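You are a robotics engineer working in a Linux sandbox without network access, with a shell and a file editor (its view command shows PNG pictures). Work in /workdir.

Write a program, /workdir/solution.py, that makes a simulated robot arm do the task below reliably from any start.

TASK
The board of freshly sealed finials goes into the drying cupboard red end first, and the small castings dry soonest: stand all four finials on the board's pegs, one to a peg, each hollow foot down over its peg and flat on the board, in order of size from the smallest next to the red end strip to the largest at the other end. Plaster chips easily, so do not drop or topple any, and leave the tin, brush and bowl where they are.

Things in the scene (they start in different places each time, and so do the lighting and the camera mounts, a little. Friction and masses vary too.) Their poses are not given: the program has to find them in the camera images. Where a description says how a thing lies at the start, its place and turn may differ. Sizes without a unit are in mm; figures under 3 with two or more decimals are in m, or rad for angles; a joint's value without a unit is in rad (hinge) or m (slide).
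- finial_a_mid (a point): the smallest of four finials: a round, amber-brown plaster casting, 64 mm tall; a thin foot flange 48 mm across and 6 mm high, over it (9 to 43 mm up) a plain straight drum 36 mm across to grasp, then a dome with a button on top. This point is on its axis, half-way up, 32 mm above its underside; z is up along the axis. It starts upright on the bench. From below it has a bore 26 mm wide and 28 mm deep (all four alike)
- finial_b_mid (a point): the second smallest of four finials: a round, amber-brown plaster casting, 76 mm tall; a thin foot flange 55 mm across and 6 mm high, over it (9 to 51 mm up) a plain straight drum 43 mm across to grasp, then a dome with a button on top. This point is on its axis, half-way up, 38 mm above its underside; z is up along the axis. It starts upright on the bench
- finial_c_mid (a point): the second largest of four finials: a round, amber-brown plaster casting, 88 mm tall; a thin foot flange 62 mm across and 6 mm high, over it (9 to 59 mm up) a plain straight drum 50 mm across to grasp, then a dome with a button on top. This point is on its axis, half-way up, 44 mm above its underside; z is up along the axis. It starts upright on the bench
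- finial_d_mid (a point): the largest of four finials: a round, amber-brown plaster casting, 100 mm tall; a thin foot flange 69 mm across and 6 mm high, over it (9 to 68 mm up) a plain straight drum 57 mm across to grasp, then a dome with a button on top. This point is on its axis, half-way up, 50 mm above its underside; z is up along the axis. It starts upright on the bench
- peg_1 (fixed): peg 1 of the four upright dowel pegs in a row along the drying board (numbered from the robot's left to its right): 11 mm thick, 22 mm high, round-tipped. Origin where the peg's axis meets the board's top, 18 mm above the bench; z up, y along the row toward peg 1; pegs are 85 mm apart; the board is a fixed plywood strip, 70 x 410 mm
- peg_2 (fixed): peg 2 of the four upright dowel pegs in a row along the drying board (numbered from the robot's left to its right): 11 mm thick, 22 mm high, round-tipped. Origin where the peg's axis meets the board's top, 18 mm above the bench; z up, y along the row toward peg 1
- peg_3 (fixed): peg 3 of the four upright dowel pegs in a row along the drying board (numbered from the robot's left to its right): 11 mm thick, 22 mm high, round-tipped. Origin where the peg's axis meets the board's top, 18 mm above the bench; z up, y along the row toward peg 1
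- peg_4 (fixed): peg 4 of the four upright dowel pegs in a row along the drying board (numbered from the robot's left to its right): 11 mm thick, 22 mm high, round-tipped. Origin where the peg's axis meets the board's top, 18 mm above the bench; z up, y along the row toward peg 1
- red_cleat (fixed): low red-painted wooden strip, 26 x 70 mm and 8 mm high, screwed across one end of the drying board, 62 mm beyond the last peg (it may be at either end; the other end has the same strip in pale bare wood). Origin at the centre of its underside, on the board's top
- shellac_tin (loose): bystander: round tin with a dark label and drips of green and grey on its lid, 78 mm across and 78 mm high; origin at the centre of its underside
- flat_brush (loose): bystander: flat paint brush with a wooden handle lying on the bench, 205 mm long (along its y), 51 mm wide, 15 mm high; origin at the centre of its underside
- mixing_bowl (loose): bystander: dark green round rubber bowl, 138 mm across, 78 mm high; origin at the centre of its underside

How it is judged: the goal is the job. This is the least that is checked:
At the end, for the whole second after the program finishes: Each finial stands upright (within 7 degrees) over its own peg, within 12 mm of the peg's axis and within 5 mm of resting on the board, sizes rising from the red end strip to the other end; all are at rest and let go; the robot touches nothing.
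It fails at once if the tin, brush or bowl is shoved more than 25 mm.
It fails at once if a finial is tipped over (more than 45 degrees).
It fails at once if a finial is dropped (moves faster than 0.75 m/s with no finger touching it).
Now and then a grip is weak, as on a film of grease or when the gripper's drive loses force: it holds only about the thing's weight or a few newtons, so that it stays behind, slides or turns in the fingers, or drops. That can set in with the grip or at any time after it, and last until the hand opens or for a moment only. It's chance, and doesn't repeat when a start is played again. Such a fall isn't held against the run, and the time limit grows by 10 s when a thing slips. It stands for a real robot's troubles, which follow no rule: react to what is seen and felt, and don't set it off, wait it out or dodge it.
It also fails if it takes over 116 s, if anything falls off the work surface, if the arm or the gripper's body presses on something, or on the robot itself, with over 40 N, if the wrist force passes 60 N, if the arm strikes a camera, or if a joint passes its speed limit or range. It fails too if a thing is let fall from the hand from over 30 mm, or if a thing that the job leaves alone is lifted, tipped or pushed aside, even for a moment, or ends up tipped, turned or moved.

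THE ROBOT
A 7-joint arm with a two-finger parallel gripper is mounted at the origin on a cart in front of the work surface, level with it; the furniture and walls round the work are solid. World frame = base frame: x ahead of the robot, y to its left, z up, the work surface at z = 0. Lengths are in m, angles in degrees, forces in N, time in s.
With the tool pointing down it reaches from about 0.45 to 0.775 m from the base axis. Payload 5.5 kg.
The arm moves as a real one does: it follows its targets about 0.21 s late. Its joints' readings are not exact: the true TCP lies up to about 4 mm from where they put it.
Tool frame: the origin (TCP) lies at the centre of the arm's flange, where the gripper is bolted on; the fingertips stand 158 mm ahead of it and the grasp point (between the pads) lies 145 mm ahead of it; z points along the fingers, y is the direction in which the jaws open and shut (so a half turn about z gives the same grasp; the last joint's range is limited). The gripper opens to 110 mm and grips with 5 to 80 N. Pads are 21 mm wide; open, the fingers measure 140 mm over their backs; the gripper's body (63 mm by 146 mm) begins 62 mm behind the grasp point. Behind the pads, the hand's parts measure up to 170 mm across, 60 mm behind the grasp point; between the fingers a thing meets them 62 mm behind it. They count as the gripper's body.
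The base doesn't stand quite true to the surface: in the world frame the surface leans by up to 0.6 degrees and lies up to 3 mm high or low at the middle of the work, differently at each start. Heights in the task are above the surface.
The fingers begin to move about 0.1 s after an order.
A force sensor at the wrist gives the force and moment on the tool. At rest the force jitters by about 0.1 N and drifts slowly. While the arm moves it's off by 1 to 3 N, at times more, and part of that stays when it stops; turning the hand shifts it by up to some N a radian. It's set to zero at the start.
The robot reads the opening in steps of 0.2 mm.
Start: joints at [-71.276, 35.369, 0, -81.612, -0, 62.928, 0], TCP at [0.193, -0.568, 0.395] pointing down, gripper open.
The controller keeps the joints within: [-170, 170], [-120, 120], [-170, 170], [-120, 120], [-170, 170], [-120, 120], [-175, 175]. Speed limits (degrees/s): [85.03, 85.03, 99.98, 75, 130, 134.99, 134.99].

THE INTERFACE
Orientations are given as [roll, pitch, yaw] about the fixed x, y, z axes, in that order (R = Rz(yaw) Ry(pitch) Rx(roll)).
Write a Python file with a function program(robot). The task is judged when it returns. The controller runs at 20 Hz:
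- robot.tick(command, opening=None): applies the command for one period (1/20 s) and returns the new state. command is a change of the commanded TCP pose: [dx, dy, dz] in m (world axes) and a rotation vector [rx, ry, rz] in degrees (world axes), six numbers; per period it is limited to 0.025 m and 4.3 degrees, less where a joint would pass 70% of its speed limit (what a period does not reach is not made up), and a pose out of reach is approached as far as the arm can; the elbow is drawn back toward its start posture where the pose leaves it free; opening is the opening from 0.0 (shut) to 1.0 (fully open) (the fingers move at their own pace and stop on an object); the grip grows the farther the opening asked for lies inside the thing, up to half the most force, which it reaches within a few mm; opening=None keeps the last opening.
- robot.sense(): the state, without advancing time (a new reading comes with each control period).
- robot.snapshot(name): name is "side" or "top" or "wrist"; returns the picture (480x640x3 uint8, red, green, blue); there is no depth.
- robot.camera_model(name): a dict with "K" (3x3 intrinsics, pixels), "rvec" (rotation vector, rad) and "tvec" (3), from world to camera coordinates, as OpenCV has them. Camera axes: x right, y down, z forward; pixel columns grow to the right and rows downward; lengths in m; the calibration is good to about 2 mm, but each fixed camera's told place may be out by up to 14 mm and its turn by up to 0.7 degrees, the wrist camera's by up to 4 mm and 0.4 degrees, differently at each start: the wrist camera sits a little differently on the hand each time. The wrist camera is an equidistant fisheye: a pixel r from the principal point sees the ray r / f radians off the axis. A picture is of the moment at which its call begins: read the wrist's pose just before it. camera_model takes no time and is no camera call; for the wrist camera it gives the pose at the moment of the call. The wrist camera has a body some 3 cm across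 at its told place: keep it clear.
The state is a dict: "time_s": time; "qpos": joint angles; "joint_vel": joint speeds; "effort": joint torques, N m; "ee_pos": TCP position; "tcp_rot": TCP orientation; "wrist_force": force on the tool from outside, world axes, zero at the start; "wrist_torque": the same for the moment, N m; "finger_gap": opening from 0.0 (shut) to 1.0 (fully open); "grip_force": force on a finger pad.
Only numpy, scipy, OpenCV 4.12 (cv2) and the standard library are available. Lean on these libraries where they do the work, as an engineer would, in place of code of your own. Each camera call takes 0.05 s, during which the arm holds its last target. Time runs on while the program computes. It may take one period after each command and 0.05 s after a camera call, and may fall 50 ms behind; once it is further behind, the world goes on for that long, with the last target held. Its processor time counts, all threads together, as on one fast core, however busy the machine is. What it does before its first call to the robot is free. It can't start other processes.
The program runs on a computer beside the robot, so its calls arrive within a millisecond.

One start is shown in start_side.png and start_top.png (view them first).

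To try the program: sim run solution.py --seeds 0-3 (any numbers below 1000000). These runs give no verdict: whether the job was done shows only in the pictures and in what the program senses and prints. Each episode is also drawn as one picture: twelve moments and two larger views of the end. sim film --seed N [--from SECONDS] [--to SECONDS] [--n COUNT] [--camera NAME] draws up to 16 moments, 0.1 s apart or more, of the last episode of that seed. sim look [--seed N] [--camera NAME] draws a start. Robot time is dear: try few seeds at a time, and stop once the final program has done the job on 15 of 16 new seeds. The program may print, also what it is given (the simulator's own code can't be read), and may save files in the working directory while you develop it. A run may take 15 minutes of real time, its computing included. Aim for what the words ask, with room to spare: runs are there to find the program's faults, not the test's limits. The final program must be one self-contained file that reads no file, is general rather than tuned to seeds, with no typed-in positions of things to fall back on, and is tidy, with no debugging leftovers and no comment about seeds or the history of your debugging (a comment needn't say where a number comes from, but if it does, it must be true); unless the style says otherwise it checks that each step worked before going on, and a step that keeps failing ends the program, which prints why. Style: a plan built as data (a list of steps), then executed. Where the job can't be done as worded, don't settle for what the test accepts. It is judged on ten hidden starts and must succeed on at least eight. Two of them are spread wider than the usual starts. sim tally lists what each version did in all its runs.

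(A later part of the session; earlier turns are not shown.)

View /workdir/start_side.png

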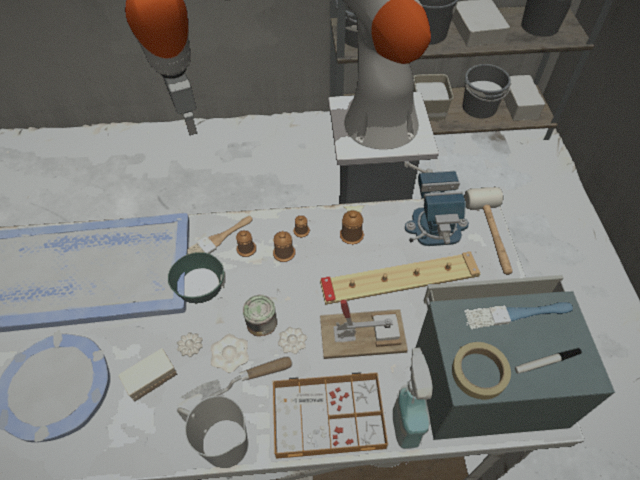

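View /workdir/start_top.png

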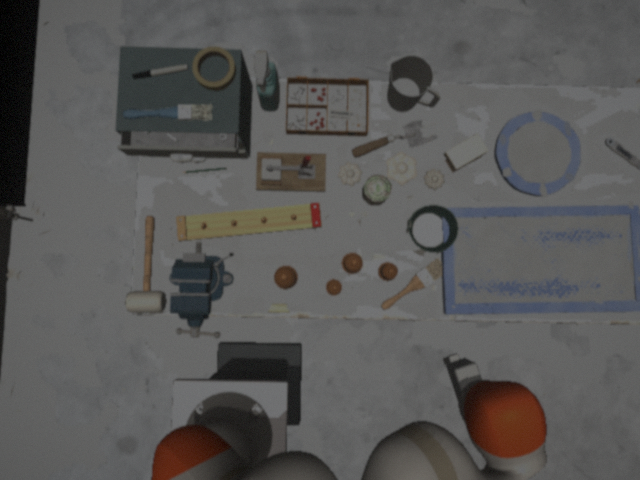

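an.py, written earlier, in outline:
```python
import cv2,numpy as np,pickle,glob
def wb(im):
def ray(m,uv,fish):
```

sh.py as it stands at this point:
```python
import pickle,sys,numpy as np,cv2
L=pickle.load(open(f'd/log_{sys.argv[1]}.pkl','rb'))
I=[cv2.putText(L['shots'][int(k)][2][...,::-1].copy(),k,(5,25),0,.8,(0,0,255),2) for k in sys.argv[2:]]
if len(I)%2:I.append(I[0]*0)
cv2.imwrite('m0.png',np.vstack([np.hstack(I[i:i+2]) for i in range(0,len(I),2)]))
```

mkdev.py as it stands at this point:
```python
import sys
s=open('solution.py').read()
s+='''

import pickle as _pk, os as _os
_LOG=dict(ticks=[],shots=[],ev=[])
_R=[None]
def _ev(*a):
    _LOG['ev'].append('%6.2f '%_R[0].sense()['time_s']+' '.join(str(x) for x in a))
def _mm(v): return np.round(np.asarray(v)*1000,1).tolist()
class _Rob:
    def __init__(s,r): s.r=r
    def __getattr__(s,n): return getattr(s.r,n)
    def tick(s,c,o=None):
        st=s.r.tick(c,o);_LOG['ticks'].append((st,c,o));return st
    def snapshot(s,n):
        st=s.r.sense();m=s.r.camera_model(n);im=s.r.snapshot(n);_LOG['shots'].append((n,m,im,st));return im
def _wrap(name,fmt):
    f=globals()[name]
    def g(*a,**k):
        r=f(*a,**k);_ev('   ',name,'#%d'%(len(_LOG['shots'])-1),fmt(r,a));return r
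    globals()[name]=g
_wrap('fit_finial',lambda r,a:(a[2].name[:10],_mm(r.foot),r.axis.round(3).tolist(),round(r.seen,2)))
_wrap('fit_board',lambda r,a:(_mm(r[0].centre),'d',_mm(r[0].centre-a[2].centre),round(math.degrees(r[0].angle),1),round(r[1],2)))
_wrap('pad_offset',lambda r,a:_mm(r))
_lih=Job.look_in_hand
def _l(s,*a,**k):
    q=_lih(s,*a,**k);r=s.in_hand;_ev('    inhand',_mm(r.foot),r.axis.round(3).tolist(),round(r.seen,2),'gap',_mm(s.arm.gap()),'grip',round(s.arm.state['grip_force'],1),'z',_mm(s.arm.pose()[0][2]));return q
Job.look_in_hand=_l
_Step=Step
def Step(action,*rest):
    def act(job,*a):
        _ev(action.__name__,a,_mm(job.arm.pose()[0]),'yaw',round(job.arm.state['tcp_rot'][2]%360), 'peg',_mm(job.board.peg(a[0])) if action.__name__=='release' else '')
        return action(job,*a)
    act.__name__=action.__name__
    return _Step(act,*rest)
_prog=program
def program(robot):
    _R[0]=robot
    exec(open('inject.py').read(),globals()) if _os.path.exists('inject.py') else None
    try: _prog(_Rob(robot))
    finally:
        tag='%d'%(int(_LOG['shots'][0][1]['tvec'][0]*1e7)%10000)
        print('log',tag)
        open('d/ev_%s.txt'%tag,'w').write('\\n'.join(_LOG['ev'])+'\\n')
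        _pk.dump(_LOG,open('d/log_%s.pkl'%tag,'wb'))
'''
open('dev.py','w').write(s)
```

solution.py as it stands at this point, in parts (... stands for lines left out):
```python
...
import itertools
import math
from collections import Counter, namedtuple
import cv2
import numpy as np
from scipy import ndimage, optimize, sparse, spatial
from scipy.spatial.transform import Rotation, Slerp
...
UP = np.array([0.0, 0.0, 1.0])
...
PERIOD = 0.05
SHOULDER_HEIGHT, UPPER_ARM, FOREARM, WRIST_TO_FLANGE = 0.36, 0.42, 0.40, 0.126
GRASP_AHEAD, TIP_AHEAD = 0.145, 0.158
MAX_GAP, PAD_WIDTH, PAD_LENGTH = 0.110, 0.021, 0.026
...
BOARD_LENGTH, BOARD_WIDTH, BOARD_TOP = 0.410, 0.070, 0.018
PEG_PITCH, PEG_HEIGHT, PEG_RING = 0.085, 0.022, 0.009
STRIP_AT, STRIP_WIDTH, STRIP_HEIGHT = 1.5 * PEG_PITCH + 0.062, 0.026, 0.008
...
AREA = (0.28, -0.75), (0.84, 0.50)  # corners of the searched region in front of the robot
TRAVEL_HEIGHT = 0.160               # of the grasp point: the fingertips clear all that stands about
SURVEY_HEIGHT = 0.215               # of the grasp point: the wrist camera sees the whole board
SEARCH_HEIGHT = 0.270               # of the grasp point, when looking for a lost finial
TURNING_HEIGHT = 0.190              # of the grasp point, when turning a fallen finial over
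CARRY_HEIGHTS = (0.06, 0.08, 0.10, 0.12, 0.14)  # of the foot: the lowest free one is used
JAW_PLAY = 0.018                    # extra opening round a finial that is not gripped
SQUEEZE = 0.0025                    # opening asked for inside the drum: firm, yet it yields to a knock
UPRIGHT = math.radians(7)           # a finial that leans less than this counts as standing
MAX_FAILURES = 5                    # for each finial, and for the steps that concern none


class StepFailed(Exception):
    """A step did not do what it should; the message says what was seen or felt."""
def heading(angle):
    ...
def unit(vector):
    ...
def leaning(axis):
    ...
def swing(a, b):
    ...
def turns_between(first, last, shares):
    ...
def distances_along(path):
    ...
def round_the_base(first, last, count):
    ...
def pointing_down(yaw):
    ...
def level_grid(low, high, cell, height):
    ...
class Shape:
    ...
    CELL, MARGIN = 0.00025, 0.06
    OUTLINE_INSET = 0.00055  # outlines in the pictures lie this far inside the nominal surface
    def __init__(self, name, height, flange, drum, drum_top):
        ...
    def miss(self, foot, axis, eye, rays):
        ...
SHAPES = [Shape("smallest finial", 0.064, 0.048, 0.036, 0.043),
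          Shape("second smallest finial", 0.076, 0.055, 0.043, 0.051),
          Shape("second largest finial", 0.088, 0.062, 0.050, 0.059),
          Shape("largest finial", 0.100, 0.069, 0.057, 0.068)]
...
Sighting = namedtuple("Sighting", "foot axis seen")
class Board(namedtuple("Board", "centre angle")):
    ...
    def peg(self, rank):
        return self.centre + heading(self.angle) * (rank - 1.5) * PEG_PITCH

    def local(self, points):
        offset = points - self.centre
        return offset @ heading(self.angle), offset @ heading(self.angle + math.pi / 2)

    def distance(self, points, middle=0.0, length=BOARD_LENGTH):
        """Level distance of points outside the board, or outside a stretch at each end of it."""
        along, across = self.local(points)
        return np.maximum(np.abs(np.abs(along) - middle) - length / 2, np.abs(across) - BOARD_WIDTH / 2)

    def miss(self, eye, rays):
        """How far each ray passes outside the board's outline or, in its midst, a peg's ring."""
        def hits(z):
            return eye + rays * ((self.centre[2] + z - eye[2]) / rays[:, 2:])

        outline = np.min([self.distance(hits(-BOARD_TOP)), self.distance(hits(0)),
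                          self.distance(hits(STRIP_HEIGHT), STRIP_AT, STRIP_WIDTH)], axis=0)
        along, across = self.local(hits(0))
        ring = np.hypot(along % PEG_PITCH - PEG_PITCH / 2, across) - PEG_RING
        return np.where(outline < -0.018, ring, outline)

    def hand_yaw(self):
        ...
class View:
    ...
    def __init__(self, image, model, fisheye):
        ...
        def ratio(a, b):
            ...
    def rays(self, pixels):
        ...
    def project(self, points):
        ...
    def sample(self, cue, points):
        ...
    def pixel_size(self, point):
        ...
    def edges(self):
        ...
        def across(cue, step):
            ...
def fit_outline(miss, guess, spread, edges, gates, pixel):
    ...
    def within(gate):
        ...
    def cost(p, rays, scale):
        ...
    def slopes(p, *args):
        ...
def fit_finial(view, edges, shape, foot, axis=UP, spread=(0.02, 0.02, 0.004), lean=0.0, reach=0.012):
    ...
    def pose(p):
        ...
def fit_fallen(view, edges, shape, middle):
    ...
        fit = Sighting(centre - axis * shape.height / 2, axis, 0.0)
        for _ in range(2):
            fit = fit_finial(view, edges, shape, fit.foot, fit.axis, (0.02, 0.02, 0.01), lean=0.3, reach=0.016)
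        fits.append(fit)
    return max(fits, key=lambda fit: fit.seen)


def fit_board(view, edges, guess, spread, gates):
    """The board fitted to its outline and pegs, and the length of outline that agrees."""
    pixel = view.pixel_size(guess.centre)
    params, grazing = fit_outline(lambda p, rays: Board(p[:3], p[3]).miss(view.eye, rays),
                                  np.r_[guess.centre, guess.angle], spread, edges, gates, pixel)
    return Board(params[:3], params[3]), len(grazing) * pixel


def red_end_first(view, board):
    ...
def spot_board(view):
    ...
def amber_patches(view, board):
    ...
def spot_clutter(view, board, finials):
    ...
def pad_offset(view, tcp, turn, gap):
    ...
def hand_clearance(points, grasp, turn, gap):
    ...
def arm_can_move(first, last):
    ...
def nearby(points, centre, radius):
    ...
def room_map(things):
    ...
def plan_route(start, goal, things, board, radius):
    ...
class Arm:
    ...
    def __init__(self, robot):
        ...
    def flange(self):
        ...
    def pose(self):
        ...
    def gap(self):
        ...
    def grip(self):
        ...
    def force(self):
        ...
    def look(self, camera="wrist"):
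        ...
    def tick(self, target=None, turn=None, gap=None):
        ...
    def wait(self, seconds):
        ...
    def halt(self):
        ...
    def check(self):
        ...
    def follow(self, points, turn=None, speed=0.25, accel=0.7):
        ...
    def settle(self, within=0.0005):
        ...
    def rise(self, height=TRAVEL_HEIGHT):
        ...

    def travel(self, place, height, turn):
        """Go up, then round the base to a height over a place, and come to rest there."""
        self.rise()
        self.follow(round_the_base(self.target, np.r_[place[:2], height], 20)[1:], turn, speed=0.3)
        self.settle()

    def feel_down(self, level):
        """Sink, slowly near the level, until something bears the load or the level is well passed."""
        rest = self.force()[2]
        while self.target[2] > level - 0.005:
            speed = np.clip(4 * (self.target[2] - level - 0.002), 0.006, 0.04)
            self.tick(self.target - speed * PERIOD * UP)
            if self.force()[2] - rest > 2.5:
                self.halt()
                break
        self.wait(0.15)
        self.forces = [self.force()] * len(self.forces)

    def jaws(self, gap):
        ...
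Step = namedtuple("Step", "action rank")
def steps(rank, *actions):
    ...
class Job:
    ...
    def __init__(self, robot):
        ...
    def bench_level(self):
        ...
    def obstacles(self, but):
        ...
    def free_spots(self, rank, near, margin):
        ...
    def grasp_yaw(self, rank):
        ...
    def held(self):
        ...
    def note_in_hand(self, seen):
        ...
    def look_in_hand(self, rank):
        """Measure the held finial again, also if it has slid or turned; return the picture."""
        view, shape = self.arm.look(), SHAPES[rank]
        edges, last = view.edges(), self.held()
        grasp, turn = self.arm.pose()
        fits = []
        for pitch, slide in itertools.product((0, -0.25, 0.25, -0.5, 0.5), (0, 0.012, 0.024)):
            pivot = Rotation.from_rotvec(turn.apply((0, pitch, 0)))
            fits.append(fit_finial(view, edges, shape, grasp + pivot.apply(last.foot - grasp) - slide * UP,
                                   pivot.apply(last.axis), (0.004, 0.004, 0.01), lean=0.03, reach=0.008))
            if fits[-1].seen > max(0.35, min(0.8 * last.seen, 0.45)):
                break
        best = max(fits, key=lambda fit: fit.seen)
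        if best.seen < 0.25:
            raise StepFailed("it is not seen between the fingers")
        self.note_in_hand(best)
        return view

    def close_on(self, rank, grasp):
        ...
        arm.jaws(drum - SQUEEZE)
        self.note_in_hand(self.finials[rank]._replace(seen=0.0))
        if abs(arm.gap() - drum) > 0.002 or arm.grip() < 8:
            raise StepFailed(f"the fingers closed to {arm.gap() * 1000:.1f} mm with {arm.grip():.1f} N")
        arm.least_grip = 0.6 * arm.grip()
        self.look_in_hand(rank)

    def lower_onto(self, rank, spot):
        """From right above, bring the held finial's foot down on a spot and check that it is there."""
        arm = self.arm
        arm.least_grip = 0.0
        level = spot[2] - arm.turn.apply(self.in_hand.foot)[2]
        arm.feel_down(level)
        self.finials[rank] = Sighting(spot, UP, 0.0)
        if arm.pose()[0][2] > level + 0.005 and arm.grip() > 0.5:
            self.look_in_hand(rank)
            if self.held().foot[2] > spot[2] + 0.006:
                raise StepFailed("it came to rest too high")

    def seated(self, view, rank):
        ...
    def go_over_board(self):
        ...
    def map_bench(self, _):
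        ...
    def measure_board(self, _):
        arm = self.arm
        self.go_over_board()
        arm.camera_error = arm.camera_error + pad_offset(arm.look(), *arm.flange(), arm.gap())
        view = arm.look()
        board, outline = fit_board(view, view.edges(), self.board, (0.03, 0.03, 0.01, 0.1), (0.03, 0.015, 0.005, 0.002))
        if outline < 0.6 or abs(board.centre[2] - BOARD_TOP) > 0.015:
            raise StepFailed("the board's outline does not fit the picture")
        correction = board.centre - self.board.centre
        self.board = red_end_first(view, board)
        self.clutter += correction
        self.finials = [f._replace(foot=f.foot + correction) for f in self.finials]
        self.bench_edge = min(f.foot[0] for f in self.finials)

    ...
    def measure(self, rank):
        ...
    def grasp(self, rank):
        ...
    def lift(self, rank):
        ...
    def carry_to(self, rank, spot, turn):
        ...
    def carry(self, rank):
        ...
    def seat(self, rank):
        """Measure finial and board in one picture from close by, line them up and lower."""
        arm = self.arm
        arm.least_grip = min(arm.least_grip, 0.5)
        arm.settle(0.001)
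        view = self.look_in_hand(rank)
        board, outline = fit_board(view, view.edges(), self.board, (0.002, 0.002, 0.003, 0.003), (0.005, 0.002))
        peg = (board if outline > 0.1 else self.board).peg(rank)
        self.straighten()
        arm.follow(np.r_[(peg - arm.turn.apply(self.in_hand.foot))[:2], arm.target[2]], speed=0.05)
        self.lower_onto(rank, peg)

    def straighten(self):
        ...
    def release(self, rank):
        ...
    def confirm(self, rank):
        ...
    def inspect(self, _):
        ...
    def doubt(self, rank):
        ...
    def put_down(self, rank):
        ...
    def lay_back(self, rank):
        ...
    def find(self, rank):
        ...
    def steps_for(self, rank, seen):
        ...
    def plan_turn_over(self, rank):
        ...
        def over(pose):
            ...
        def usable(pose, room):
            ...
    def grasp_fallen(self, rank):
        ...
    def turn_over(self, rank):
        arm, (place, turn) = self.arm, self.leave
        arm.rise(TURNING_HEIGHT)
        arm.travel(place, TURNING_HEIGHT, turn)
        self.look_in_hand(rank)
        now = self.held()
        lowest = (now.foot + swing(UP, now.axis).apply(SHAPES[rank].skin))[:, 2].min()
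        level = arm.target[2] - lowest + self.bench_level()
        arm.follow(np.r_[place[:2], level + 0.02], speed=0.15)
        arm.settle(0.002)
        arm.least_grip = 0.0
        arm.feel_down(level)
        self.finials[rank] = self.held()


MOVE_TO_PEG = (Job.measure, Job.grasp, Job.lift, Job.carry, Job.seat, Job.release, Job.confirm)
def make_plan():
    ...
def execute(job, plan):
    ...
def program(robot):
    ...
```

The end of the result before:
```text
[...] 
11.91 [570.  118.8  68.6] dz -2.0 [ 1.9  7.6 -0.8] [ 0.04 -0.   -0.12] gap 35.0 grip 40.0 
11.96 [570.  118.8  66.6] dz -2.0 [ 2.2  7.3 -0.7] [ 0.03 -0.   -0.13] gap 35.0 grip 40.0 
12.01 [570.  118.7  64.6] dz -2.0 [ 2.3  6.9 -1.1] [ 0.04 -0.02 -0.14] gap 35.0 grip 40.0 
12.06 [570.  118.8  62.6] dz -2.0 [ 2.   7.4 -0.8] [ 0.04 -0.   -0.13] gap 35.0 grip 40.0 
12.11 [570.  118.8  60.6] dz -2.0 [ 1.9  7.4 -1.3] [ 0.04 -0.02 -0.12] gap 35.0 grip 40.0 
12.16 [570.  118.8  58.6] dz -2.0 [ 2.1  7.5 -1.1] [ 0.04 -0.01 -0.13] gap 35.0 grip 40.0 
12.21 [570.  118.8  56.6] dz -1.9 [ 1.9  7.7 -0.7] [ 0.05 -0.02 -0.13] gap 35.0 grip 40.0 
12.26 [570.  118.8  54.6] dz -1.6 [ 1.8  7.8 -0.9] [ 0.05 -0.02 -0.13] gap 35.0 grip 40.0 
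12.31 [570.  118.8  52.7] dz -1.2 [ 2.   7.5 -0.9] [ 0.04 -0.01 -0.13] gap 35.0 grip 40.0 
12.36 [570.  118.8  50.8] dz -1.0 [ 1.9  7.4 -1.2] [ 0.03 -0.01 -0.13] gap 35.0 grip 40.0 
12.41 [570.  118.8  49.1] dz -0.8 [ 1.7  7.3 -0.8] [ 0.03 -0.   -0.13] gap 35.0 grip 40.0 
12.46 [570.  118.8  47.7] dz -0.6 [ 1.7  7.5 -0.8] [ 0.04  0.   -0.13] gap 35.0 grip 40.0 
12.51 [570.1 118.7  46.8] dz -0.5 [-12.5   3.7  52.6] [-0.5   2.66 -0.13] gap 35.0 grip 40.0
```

```bash
cd /workdir; mkdir -p keep; cp d/log_* keep/; cat > an6.py <<'E'
from solution import *
import pickle
from an import D
def mk(x,ce):
    v=View(x[2],x[1],True);R=Rotation.from_euler('xyz',x[3]['tcp_rot'],degrees=True);v.eye-=R.apply(ce);return v,x[3]['ee_pos']+R.apply(.145*UP),R
def miss(p,eye,rays):
    b=Board(p[:3],p[3])
    def hits(z): return eye + rays * ((p[2] + z - eye[2]) / rays[:, 2:])
    o=np.min([b.distance(hits(-BOARD_TOP)), b.distance(hits(0)),b.distance(hits(STRIP_HEIGHT), STRIP_AT, STRIP_WIDTH)], axis=0)
    al,ac=b.local(hits(0))
    o2=Board(p[:3],p[3])
    return np.where(o<-.018,np.hypot(al % PEG_PITCH - PEG_PITCH / 2, ac) - PEG_RING+p[5],o+np.where(np.abs(ac)<.03,p[6],p[4]))
for tag,b0,ce,peg in [('8448',[.562,-.079,.0196,math.radians(261.7)],[1.5,-1.5,-2.4],0),('1339',[.5898,-.009,.0153,math.radians(277.6)],[.9,2.4,-1.8],0)]:
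    L=pickle.load(open(f'keep/log_{tag}.pkl','rb'));ce=np.array(ce)/1000
    for k in (2,6):
        v,g,R=mk(L['shots'][k],ce);E=v.edges()
        p,inl=fit_outline(lambda p,r:miss(p,v.eye,r),np.r_[b0,0,0,0],[.03,.03,.03,.1,.003,.003,.003],E,[.004,.002,.002,.001],v.pixel_size(np.array(b0[:3])))
        print(tag,k,(p*1000).round(2),len(inl),(Board(p[:3],p[3]).distance(v.eye+inl*((p[2]-v.eye[2])/inl[:,2:]))<-.018).sum())
    for k in (4,5,6):
        v,g,R=mk(L['shots'][k],ce)
        f=fit_finial(v,v.edges(),SHAPES[0],g-.03*UP,UP,(.004,.004,.01),reach=.008);print((R.inv().apply(f.foot-g)*1000).round(1),f.seen)
E
python3 an6.py
```

```text
8448 2 [ 5.62410e+02 -7.87900e+01  2.29600e+01  4.56711e+03  4.40000e-01
  1.10000e-01  2.25000e+00] 1309 152
8448 6 [ 5.62670e+02 -7.95300e+01  2.16100e+01  4.56921e+03  1.28000e+00
  1.30000e-01  1.42000e+00] 1042 128
[-0.4  0.2 29.6] 0.5555555555555556
[-0.5  0.1 29.5] 0.5833333333333334
[-0.6  0.1 29.3] 0.5277777777777778
1339 2 [ 5.8991e+02 -8.9900e+00  1.6690e+01  4.8458e+03  1.8000e-01  8.0000e-02
  9.5000e-01] 1373 216
1339 6 [ 5.90310e+02 -8.90000e+00  1.70000e+01  4.84604e+03  1.06000e+00
 -0.00000e+00  1.02000e+00] 1076 156
[-0.2  0.2 29.9] 0.5555555555555556
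[-0.7  0.  29.2] 0.5833333333333334
[-0.8 -0.  29.5] 0.5555555555555556
```

```bash
cd /workdir; cat > ed.py <<'E'
class Ed:
    def __init__(s,f='solution.py'): s.f=f; s.s=open(f).read()
    def rep(s,a,b):
        assert s.s.count(a)==1,(a,s.s.count(a)); s.s=s.s.replace(a,b)
    def between(s,a,b,new):
        i=s.s.index(a); j=s.s.index(b,i) if b else len(s.s); s.s=s.s[:i]+new+s.s[j:]
    def save(s): open(s.f,'w').write(s.s)
E
python3 - <<'E'
from ed import Ed
e=Ed()
e.between("    def distance(self","        along, across = self.local(hits(0))",'''    def distance(self, points, middle=0.0, length=BOARD_LENGTH, bevel=(0.0, 0.0)):
        """Level distance of points outside the board, or outside a stretch at each end of it."""
        along, across = self.local(points)
        return np.maximum(np.abs(np.abs(along) - middle) - length / 2 + bevel[0], np.abs(across) - BOARD_WIDTH / 2 + bevel[1])

    def miss(self, eye, rays, bevel):
        """How far each ray passes outside the board's outline or, in its midst, the ring round a peg."""
        def hits(z):
            return eye + rays * ((self.centre[2] + z - eye[2]) / rays[:, 2:])

        slabs = ((-BOARD_TOP, 0, BOARD_LENGTH), (0, 0, BOARD_LENGTH), (STRIP_HEIGHT, STRIP_AT, STRIP_WIDTH))
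        outline = np.min([self.distance(hits(z), middle, length, bevel) for z, middle, length in slabs], axis=0)
''')
e.between("def fit_board","    return Board(params",'''def fit_board(view, guess, spread, gates):
    """The board fitted to its outline and pegs, and the length of outline that agrees.

    Bevels make the outline a little small, so they are fitted too and the pegs set the scale.
    """
    pixel = view.pixel_size(guess.centre)
    params, grazing = fit_outline(lambda p, rays: Board(p[:3], p[3]).miss(view.eye, rays, p[4:]),
                                  np.r_[guess.centre, guess.angle, 0.0013, 0.001], np.r_[spread, 0.0005, 0.0005],
                                  view.edges(), gates, pixel)
''')
e.rep("fit_board(view, view.edges(), self.board, (0.03","fit_board(view, self.board, (0.03")
e.rep("fit_board(view, view.edges(), self.board, (0.002, 0.002, 0.003, 0.003), (0.005, 0.002))","fit_board(view, self.board, (0.002, 0.002, 0.002, 0.003), (0.004, 0.002))")
e.rep("(0.03, 0.015, 0.005, 0.002))","(0.03, 0.015, 0.005, 0.002, 0.002))")
e.between("        fits = []\n        for pitch","        if best.seen < 0.25",'''        spread = (0.004, 0.004, 0.01)
        best = fit_finial(view, edges, shape, last.foot, last.axis, spread, reach=0.008)
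        for pitch, slide in itertools.product((0, -0.25, 0.25, -0.5, 0.5), (0, 0.012, 0.024)):
            pivot = Rotation.from_rotvec(turn.apply((0, pitch, 0)))
            moved = fit_finial(view, edges, shape, grasp + pivot.apply(last.foot - grasp) - slide * UP,
                               pivot.apply(last.axis), spread, lean=0.05, reach=0.008)
            if moved.seen > best.seen + 0.08:
                best = moved
            if best.seen > 0.4:
                break
''')
e.between("    def feel_down","            if self.force()[2] - rest",'''    def feel_down(self, level, snag=None):
        """Sink until something bears the load or the level is well passed.

        The arm is stiff, so it creeps near the level, and near a height where the load might snag.
        """
        rest = self.force()[2]
        while self.target[2] > level - 0.006:
            height = self.pose()[0][2]
            speed = np.clip(2 * (height - level - 0.003), 0.004, 0.04)
            if snag is not None and height > snag - 0.001:
                speed = np.clip(2 * (height - snag - 0.001), 0.008, 0.04)
            self.tick(self.target - speed * PERIOD * UP)
''')
e.rep("def lower_onto(self, rank, spot):","def lower_onto(self, rank, spot, over_peg=False):")
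e.rep("        arm.feel_down(level)\n        self.finials[rank] = Sighting(spot","        arm.feel_down(level, level + PEG_HEIGHT if over_peg else None)\n        self.finials[rank] = Sighting(spot")
e.rep("self.lower_onto(rank, peg)","self.lower_onto(rank, peg, over_peg=True)")
e.rep("SQUEEZE = 0.0025                    # opening asked for inside the drum: firm, yet it yields to a knock","SQUEEZE = 0.004                     # opening asked for inside the drum")
e.save()
m=Ed('mkdev.py');m.rep("a[2].centre","a[1].centre");m.save()
E
cat > go.sh <<'E'
rm -f d/ev_* ; python3 mkdev.py; sim run dev.py --seeds $1 | grep -v drawn
E
sh go.sh 0-1; cat d/ev_*
```

```text
seed 0: ran (59.57 s, 0.47 s of it while the program computed)
  peaks (forces smoothed over 0.04 s; joint_speed as a share of its limit): {'wrist_N': 14.82, 'joint_speed': 0.45}
  printed:
    All four finials are seen standing on their pegs.
    log 8448
seed 1: ran (64.68 s, 0.58 s of it while the program computed)
  peaks (forces smoothed over 0.04 s; joint_speed as a share of its limit): {'wrist_N': 15.05, 'joint_speed': 0.58}
  printed:
    largest finial: step 'doubt' failed: in the last look it is not standing over its peg
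    All four finials are seen standing on their pegs.
    log 1339
2 run
  0.00 map_bench (None,) [192.6, -568.2, 250.0] yaw 109 peg 
  0.25 measure_board (None,) [192.6, -568.2, 250.0] yaw 109 peg 
  3.65     pad_offset #1 [0.9, 2.4, -1.8]
  3.70     fit_board #2 ([589.9, -8.9, 17.3], 'd', [13.9, -18.9, -0.7], 277.6, np.float64(1.01))
  3.70 measure (0,) [524.8, 18.4, 215.0] yaw 186 peg 
  5.30     fit_finial #3 ('smallest f', [503.3, -146.7, -0.3], [0.0, 0.0, 1.0], 1.0)
  5.30 grasp (0,) [505.7, -147.8, 160.2] yaw 170 peg 
  7.75     fit_finial #4 ('smallest f', [503.5, -146.6, -0.3], [0.0, -0.0, 1.0], 0.58)
  7.75     fit_finial #4 ('smallest f', [503.7, -146.9, 1.4], [0.041, -0.006, 0.999], 0.58)
  7.75     inhand [-0.2, 0.2, 30.0] [-0.0, -0.0, -1.0] 0.58 gap 35.0 grip 40.0 z 29.7
  7.75 lift (0,) [503.3, -146.8, 29.7] yaw 170 peg 
  8.30     fit_finial #5 ('smallest f', [504.0, -146.8, 9.6], [0.0, 0.0, 1.0], 0.53)
  8.30     fit_finial #5 ('smallest f', [504.2, -147.2, 11.7], [0.042, 0.0, 0.999], 0.58)
  8.30     inhand [-0.7, 0.0, 29.3] [-0.0, -0.0, -1.0] 0.53 gap 35.0 grip 40.0 z 38.9
  8.30 carry (0,) [503.3, -146.7, 38.9] yaw 170 peg 
 11.15 seat (0,) [573.5, 115.5, 88.2] yaw 188 peg 
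 11.35     fit_finial #6 ('smallest f', [573.4, 117.0, 57.8], [0.0, -0.0, 1.0], 0.61)
 11.35     fit_finial #6 ('smallest f', [573.7, 116.8, 60.2], [0.06, 0.008, 0.998], 0.61)
 11.35     inhand [-0.8, 0.0, 29.3] [-0.0, -0.0, -1.0] 0.61 gap 35.0 grip 40.0 z 87.1
 11.41     fit_board #6 ([590.3, -8.8, 17.0], 'd', [0.3, 0.1, -0.3], 277.6, np.float64(0.58))
 14.51 release (0,) [572.5, 117.4, 47.2] yaw 188 peg [573.0, 117.4, 17.3]
 16.01 confirm (0,) [572.8, 117.4, 150.1] yaw 188 peg 
 16.36     fit_finial #7 ('smallest f', [573.4, 117.7, 20.0], [0.007, -0.003, 1.0], 1.0)
 16.36 measure (1,) [572.6, 117.4, 159.4] yaw 188 peg 
 19.21     fit_finial #8 ('second sma', [363.0, -371.3, 0.5], [0.0, 0.0, 1.0], 1.0)
 19.21 grasp (1,) [370.1, -366.9, 160.0] yaw 190 peg 
 21.61     fit_finial #9 ('second sma', [363.1, -371.1, 0.4], [-0.0, -0.0, 1.0], 0.56)
 21.61     fit_finial #9 ('second sma', [363.4, -371.1, 3.2], [0.067, 0.001, 0.998], 0.58)
 21.61     inhand [-0.1, 0.1, 38.2] [-0.0, -0.0, -1.0] 0.56 gap 42.2 grip 40.0 z 38.6
 21.61 lift (1,) [363.0, -371.3, 38.6] yaw 190 peg 
 22.16     fit_finial #10 ('second sma', [363.4, -371.1, 9.7], [-0.0, 0.0, 1.0], 0.58)
 22.16     fit_finial #10 ('second sma', [363.6, -371.1, 12.0], [0.055, 0.001, 0.998], 0.58)
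 22.16     inhand [-0.4, 0.2, 38.1] [-0.0, -0.0, -1.0] 0.58 gap 42.2 grip 40.0 z 47.8
 22.16 carry (1,) [363.0, -371.3, 47.8] yaw 190 peg 
 25.86 seat (1,) [582.5, 31.2, 96.9] yaw 188 peg 
 26.06     fit_finial #11 ('second sma', [584.1, 32.7, 58.0], [0.0, 0.0, 1.0], 0.58)
 26.06     fit_finial #11 ('second sma', [583.6, 32.7, 58.8], [0.109, 0.042, 0.993], 0.56)
 26.06     inhand [-0.6, 0.1, 37.9] [-0.0, -0.0, -1.0] 0.58 gap 42.2 grip 40.0 z 95.9
 26.06     fit_board #11 ([590.0, -9.1, 16.9], 'd', [0.0, -0.2, -0.4], 277.7, np.float64(0.6))
 29.41 release (1,) [583.8, 32.8, 54.7] yaw 188 peg [584.3, 33.2, 17.3]
 30.81 confirm (1,) [584.1, 32.8, 148.7] yaw 188 peg 
 31.16     fit_finial #12 ('second sma', [584.5, 33.2, 19.1], [0.012, -0.003, 1.0], 1.0)
 31.16 measure (2,) [583.8, 32.7, 159.3] yaw 188 peg 
 32.91     fit_finial #13 ('second lar', [439.8, -81.3, -2.1], [0.0, 0.0, 1.0], 1.0)
 32.91 grasp (2,) [443.8, -82.0, 160.0] yaw 240 peg 
 35.26     fit_finial #14 ('second lar', [439.6, -81.0, -1.7], [-0.0, 0.0, 1.0], 0.53)
 35.26     fit_finial #14 ('second lar', [439.6, -80.9, -0.2], [0.028, 0.025, 0.999], 0.56)
 35.26     inhand [-0.2, 0.3, 45.6] [-0.0, 0.0, -1.0] 0.53 gap 49.3 grip 40.0 z 43.9
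 35.26 lift (2,) [439.8, -81.3, 43.9] yaw 240 peg 
 35.81     fit_finial #15 ('second lar', [439.6, -80.6, 7.6], [-0.0, 0.0, 1.0], 0.53)
 35.81     fit_finial #15 ('second lar', [439.6, -80.6, 8.5], [0.02, 0.012, 1.0], 0.56)
 35.81     inhand [-0.5, 0.5, 45.6] [-0.0, 0.0, -1.0] 0.53 gap 49.3 grip 40.0 z 53.2
 35.81 carry (2,) [439.8, -81.3, 53.2] yaw 240 peg 
 38.01 seat (2,) [593.2, -52.3, 104.3] yaw 188 peg 
 38.21     fit_finial #16 ('second lar', [595.3, -51.5, 58.0], [0.0, 0.0, 1.0], 0.53)
 38.21     fit_finial #16 ('second lar', [595.3, -51.4, 59.1], [0.03, -0.007, 1.0], 0.53)
 38.21     inhand [-0.7, 0.2, 45.4] [-0.0, 0.0, -1.0] 0.53 gap 49.3 grip 40.0 z 103.4
 38.21     fit_board #16 ([589.6, -9.4, 17.2], 'd', [-0.3, -0.5, -0.1], 277.7, np.float64(0.52))
 41.91 release (2,) [594.6, -51.8, 61.1] yaw 188 peg [595.6, -51.0, 17.3]
 43.21 confirm (2,) [595.0, -51.7, 146.8] yaw 188 peg 
 43.56     fit_finial #17 ('second lar', [595.3, -51.2, 17.6], [0.014, -0.004, 1.0], 1.0)
 43.56 measure (3,) [594.6, -51.8, 159.2] yaw 188 peg 
 46.16     fit_finial #18 ('largest fi', [499.6, -511.4, -2.2], [0.0, 0.0, 1.0], 1.0)
 46.16 grasp (3,) [504.8, -507.3, 160.0] yaw 130 peg 
 48.51     fit_finial #19 ('largest fi', [499.8, -511.5, -1.7], [0.0, 0.0, 1.0], 0.58)
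 48.51     fit_finial #19 ('largest fi', [499.7, -511.4, -1.3], [0.009, -0.016, 1.0], 0.56)
 48.51     inhand [-0.2, 0.1, 54.5] [-0.0, 0.0, -1.0] 0.58 gap 56.3 grip 40.0 z 52.8
 48.51 lift (3,) [499.6, -511.4, 52.8] yaw 125 peg 
 49.06     fit_finial #20 ('largest fi', [499.7, -511.6, 7.5], [0.0, 0.0, 1.0], 0.61)
 49.06     fit_finial #20 ('largest fi', [499.6, -511.6, 8.0], [0.011, -0.018, 1.0], 0.61)
 49.06     inhand [-0.2, 0.0, 54.6] [-0.0, 0.0, -1.0] 0.61 gap 56.3 grip 40.0 z 62.1
 49.06 carry (3,) [499.6, -511.4, 62.1] yaw 125 peg 
 52.81 seat (3,) [604.8, -136.8, 113.4] yaw 187 peg 
 53.01     fit_finial #21 ('largest fi', [606.7, -135.6, 58.2], [0.0, -0.0, 1.0], 0.53)
 53.01     fit_finial #21 ('largest fi', [606.6, -135.7, 59.2], [0.038, -0.002, 0.999], 0.58)
 53.01     inhand [-0.5, -0.0, 54.1] [-0.0, 0.0, -1.0] 0.53 gap 56.3 grip 40.0 z 112.4
 53.06     fit_board #21 ([589.7, -10.4, 17.8], 'd', [-0.3, -1.4, 0.5], 277.6, np.float64(0.37))
 56.96 release (3,) [606.1, -136.8, 69.6] yaw 188 peg [606.9, -135.3, 17.3]
 58.26 confirm (3,) [606.3, -136.9, 147.9] yaw 188 peg 
 58.61     fit_finial #22 ('largest fi', [606.3, -136.5, 16.4], [0.017, -0.003, 1.0], 1.0)
 58.61 inspect (None,) [606.1, -136.9, 159.3] yaw 188 peg 
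 60.11     fit_finial #23 ('smallest f', [572.5, 116.0, 20.9], [0.01, 0.002, 1.0], 1.0)
 60.11     fit_finial #23 ('second sma', [583.9, 32.9, 19.3], [0.01, -0.003, 1.0], 1.0)
 60.17     fit_finial #23 ('second lar', [595.2, -50.6, 17.8], [0.007, 0.001, 1.0], 0.97)
 60.17     fit_finial #23 ('largest fi', [606.8, -132.7, 28.6], [0.037, 0.088, 0.995], 0.78)
 60.17 doubt (3,) [538.7, -2.0, 214.8] yaw 188 peg 
 60.17 put_down (3,) [538.7, -2.0, 214.8] yaw 188 peg 
 60.17 find (3,) [538.7, -2.0, 214.8] yaw 188 peg 
 61.73     fit_finial #24 ('largest fi', [606.3, -136.3, 19.0], [0.022, -0.005, 1.0], 1.0)
 61.73 inspect (None,) [606.4, -136.4, 269.8] yaw 180 peg 
 63.23     fit_finial #25 ('smallest f', [572.6, 116.0, 20.9], [0.01, 0.001, 1.0], 1.0)
 63.23     fit_finial #25 ('second sma', [583.9, 33.0, 18.7], [0.008, 0.001, 1.0], 1.0)
 63.31     fit_finial #25 ('second lar', [595.3, -50.6, 17.4], [0.005, -0.0, 1.0], 0.94)
 63.31     fit_finial #25 ('largest fi', [607.0, -135.2, 17.8], [0.009, 0.02, 1.0], 0.92)
  0.00 map_bench (None,) [192.6, -568.3, 250.0] yaw 109 peg 
  0.13 measure_board (None,) [192.6, -568.3, 250.0] yaw 109 peg 
  3.23     pad_offset #1 [1.5, -1.5, -2.4]
  3.28     fit_board #2 ([562.2, -78.9, 21.7], 'd', [-5.8, -0.9, 3.7], 261.7, np.float64(0.98))
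  3.28 measure (0,) [521.2, -55.8, 215.0] yaw 170 peg 
  5.13     fit_finial #3 ('smallest f', [429.1, -272.2, 2.4], [0.0, 0.0, 1.0], 1.0)
  5.13 grasp (0,) [428.9, -267.5, 160.1] yaw 135 peg 
  7.63     fit_finial #4 ('smallest f', [429.3, -272.1, 2.2], [0.0, 0.0, 1.0], 0.53)
  7.63     fit_finial #4 ('smallest f', [429.5, -272.3, 3.7], [0.019, -0.025, 1.0], 0.56)
  7.63     inhand [-0.1, 0.2, 30.3] [0.0, -0.0, -1.0] 0.53 gap 35.0 grip 40.0 z 32.4
  7.63 lift (0,) [429.0, -272.2, 32.4] yaw 140 peg 
  8.18     fit_finial #5 ('smallest f', [429.3, -272.3, 11.8], [-0.0, 0.0, 1.0], 0.53)
  8.18     fit_finial #5 ('smallest f', [429.4, -272.5, 13.1], [0.016, -0.02, 1.0], 0.5)
  8.18     inhand [-0.3, 0.0, 29.9] [0.0, -0.0, -1.0] 0.53 gap 35.2 grip 26.4 z 41.7
  8.18 carry (0,) [429.1, -272.2, 41.7] yaw 140 peg 
 11.98 seat (0,) [582.4, 46.2, 93.1] yaw 172 peg 
 12.18     fit_finial #6 ('smallest f', [581.3, 47.0, 62.3], [0.0, 0.0, 1.0], 0.53)
 12.18     fit_finial #6 ('smallest f', [581.5, 46.9, 63.9], [0.034, -0.012, 0.999], 0.53)
 12.18     inhand [-0.4, 0.0, 29.8] [0.0, -0.0, -1.0] 0.53 gap 35.2 grip 26.4 z 92.1
 12.18     fit_board #6 ([562.4, -80.1, 21.2], 'd', [0.2, -1.2, -0.5], 261.8, np.float64(0.58))
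 15.13 release (0,) [580.2, 46.1, 52.2] yaw 172 peg [580.7, 47.3, 21.7]
 16.53 confirm (0,) [580.5, 46.2, 148.4] yaw 172 peg 
 16.88     fit_finial #7 ('smallest f', [580.6, 47.0, 23.8], [-0.005, -0.01, 1.0], 1.0)
 16.88 measure (1,) [580.2, 46.2, 159.2] yaw 172 peg 
 18.83     fit_finial #8 ('second sma', [424.5, -184.5, 1.7], [0.0, 0.0, 1.0], 1.0)
 18.83 grasp (1,) [425.2, -181.3, 160.0] yaw 170 peg 
 21.23     fit_finial #9 ('second sma', [424.5, -184.1, 1.6], [-0.0, 0.0, 1.0], 0.56)
 21.23     fit_finial #9 ('second sma', [424.9, -184.3, 5.3], [0.072, -0.029, 0.997], 0.56)
 21.23     inhand [0.1, 0.3, 38.1] [0.0, 0.0, -1.0] 0.56 gap 42.2 grip 40.0 z 39.7
 21.23 lift (1,) [424.5, -184.5, 39.7] yaw 170 peg 
 21.78     fit_finial #10 ('second sma', [425.0, -184.4, 11.3], [-0.0, 0.0, 1.0], 0.58)
 21.78     fit_finial #10 ('second sma', [425.4, -184.4, 15.1], [0.075, -0.032, 0.997], 0.56)
 21.78     inhand [-0.5, 0.2, 37.7] [0.0, 0.0, -1.0] 0.58 gap 42.2 grip 40.0 z 49.0
 21.78 carry (1,) [424.5, -184.5, 49.0] yaw 170 peg 
 24.23 seat (1,) [565.6, -37.3, 101.0] yaw 172 peg 
 24.43     fit_finial #11 ('second sma', [567.9, -37.0, 62.5], [-0.0, 0.0, 1.0], 0.56)
 24.43     fit_finial #11 ('second sma', [568.4, -37.0, 66.4], [0.082, -0.032, 0.996], 0.58)
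 24.43     inhand [-0.6, 0.2, 37.5] [0.0, 0.0, -1.0] 0.56 gap 42.2 grip 40.0 z 100.0
 24.48     fit_board #11 ([562.1, -80.0, 21.4], 'd', [-0.1, -1.1, -0.3], 261.8, np.float64(0.58))
 27.83 release (1,) [567.5, -38.1, 58.8] yaw 172 peg [568.4, -36.8, 21.7]
 29.23 confirm (1,) [567.8, -38.0, 149.1] yaw 172 peg 
 29.58     fit_finial #12 ('second sma', [568.4, -37.2, 22.8], [0.003, -0.012, 1.0], 1.0)
 29.58 measure (2,) [567.5, -38.0, 159.3] yaw 172 peg 
 31.78     fit_finial #13 ('second lar', [519.4, -382.2, 0.0], [0.0, 0.0, 1.0], 1.0)
 31.78 grasp (2,) [518.5, -377.6, 160.0] yaw 170 peg 
 34.13     fit_finial #14 ('second lar', [519.4, -381.8, 0.1], [0.0, -0.0, 1.0], 0.53)
 34.13     fit_finial #14 ('second lar', [519.6, -381.8, 1.7], [0.03, -0.02, 0.999], 0.56)
 34.13     inhand [-0.1, 0.4, 45.9] [0.0, -0.0, -1.0] 0.53 gap 49.3 grip 40.0 z 46.0
 34.13 lift (2,) [519.3, -382.2, 46.0] yaw 170 peg 
 34.68     fit_finial #15 ('second lar', [519.7, -381.9, 9.5], [-0.0, -0.0, 1.0], 0.56)
 34.68     fit_finial #15 ('second lar', [519.8, -381.8, 10.9], [0.028, -0.019, 0.999], 0.56)
 34.68     inhand [-0.4, 0.3, 45.7] [0.0, -0.0, -1.0] 0.56 gap 49.3 grip 40.0 z 55.2
 34.68 carry (2,) [519.3, -382.2, 55.2] yaw 170 peg 
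 37.68 seat (2,) [557.8, -122.2, 109.0] yaw 172 peg 
 37.88     fit_finial #16 ('second lar', [556.5, -121.1, 62.0], [0.0, -0.0, 1.0], 0.53)
 37.94     fit_finial #16 ('second lar', [556.7, -121.2, 63.7], [0.029, -0.018, 0.999], 0.61)
 37.94     inhand [-0.6, 0.3, 44.2] [-0.031, -0.014, -0.999] 0.61 gap 49.3 grip 40.0 z 107.9
 37.94     fit_board #16 ([561.1, -80.9, 19.9], 'd', [-1.1, -2.0, -1.8], 261.8, np.float64(0.47))
 41.04 release (2,) [554.5, -123.3, 65.3] yaw 172 peg [556.1, -121.0, 21.7]
 42.34 confirm (2,) [554.7, -123.3, 147.3] yaw 172 peg 
 42.69     fit_finial #17 ('second lar', [555.1, -122.4, 20.8], [0.005, -0.011, 1.0], 1.0)
 42.69 measure (3,) [554.4, -123.3, 159.2] yaw 172 peg 
 44.89     fit_finial #18 ('largest fi', [414.3, -440.1, -1.1], [0.0, 0.0, 1.0], 1.0)
 44.89 grasp (3,) [415.2, -435.0, 160.0] yaw 170 peg 
 47.19     fit_finial #19 ('largest fi', [414.7, -439.7, 0.3], [0.0, 0.0, 1.0], 0.47)
 47.19     fit_finial #19 ('largest fi', [414.6, -439.4, -0.2], [0.012, -0.016, 1.0], 0.58)
 47.19     inhand [-0.3, 0.7, 54.1] [-0.014, -0.014, -1.0] 0.58 gap 56.3 grip 40.0 z 53.9
 47.19 lift (3,) [414.2, -440.1, 53.9] yaw 170 peg 
 47.74     fit_finial #20 ('largest fi', [414.7, -439.5, 9.1], [0.012, -0.016, 1.0], 0.58)
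 47.74     fit_finial #20 ('largest fi', [414.6, -439.5, 9.1], [0.013, -0.016, 1.0], 0.58)
 47.74     inhand [-0.3, 0.6, 54.0] [-0.014, -0.014, -1.0] 0.58 gap 56.3 grip 40.0 z 63.1
 47.74 carry (3,) [414.2, -440.1, 63.1] yaw 170 peg 
 50.54 seat (3,) [541.2, -206.6, 117.1] yaw 172 peg 
 50.74     fit_finial #21 ('largest fi', [543.3, -205.4, 62.2], [0.012, -0.016, 1.0], 0.58)
 50.74     fit_finial #21 ('largest fi', [543.2, -205.4, 62.6], [0.025, -0.019, 1.0], 0.58)
 50.74     inhand [-0.4, 0.6, 54.0] [-0.014, -0.014, -1.0] 0.58 gap 56.3 grip 40.0 z 116.2
 50.79     fit_board #21 ([561.4, -80.8, 22.5], 'd', [-0.8, -1.9, 0.8], 261.8, np.float64(0.36))
 55.04 release (3,) [542.7, -207.5, 73.1] yaw 172 peg [543.8, -205.1, 21.7]
 56.24 confirm (3,) [543.0, -207.7, 145.3] yaw 172 peg 
 56.59     fit_finial #22 ('largest fi', [543.3, -206.6, 19.3], [0.005, -0.012, 1.0], 1.0)
 56.59 inspect (None,) [542.6, -207.5, 159.1] yaw 172 peg 
 58.09     fit_finial #23 ('smallest f', [579.8, 45.6, 25.7], [0.0, 0.003, 1.0], 1.0)
 58.09     fit_finial #23 ('second sma', [568.2, -36.9, 22.4], [-0.005, -0.006, 1.0], 1.0)
 58.17     fit_finial #23 ('second lar', [555.5, -121.5, 21.9], [0.001, -0.006, 1.0], 1.0)
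 58.17     fit_finial #23 ('largest fi', [544.2, -205.3, 21.6], [0.012, 0.02, 1.0], 1.0)
```

```bash
cd /workdir; ls -t pics | head -3; python3 sh.py 1339 23 22 21 18; cp pics/$(ls -t pics | grep _1.png | head -1) m1.png
```

View /workdir/m0.png

View /workdir/m1.png

```text
film_9_1.png
film_9_0.png
film_7_1.png
```

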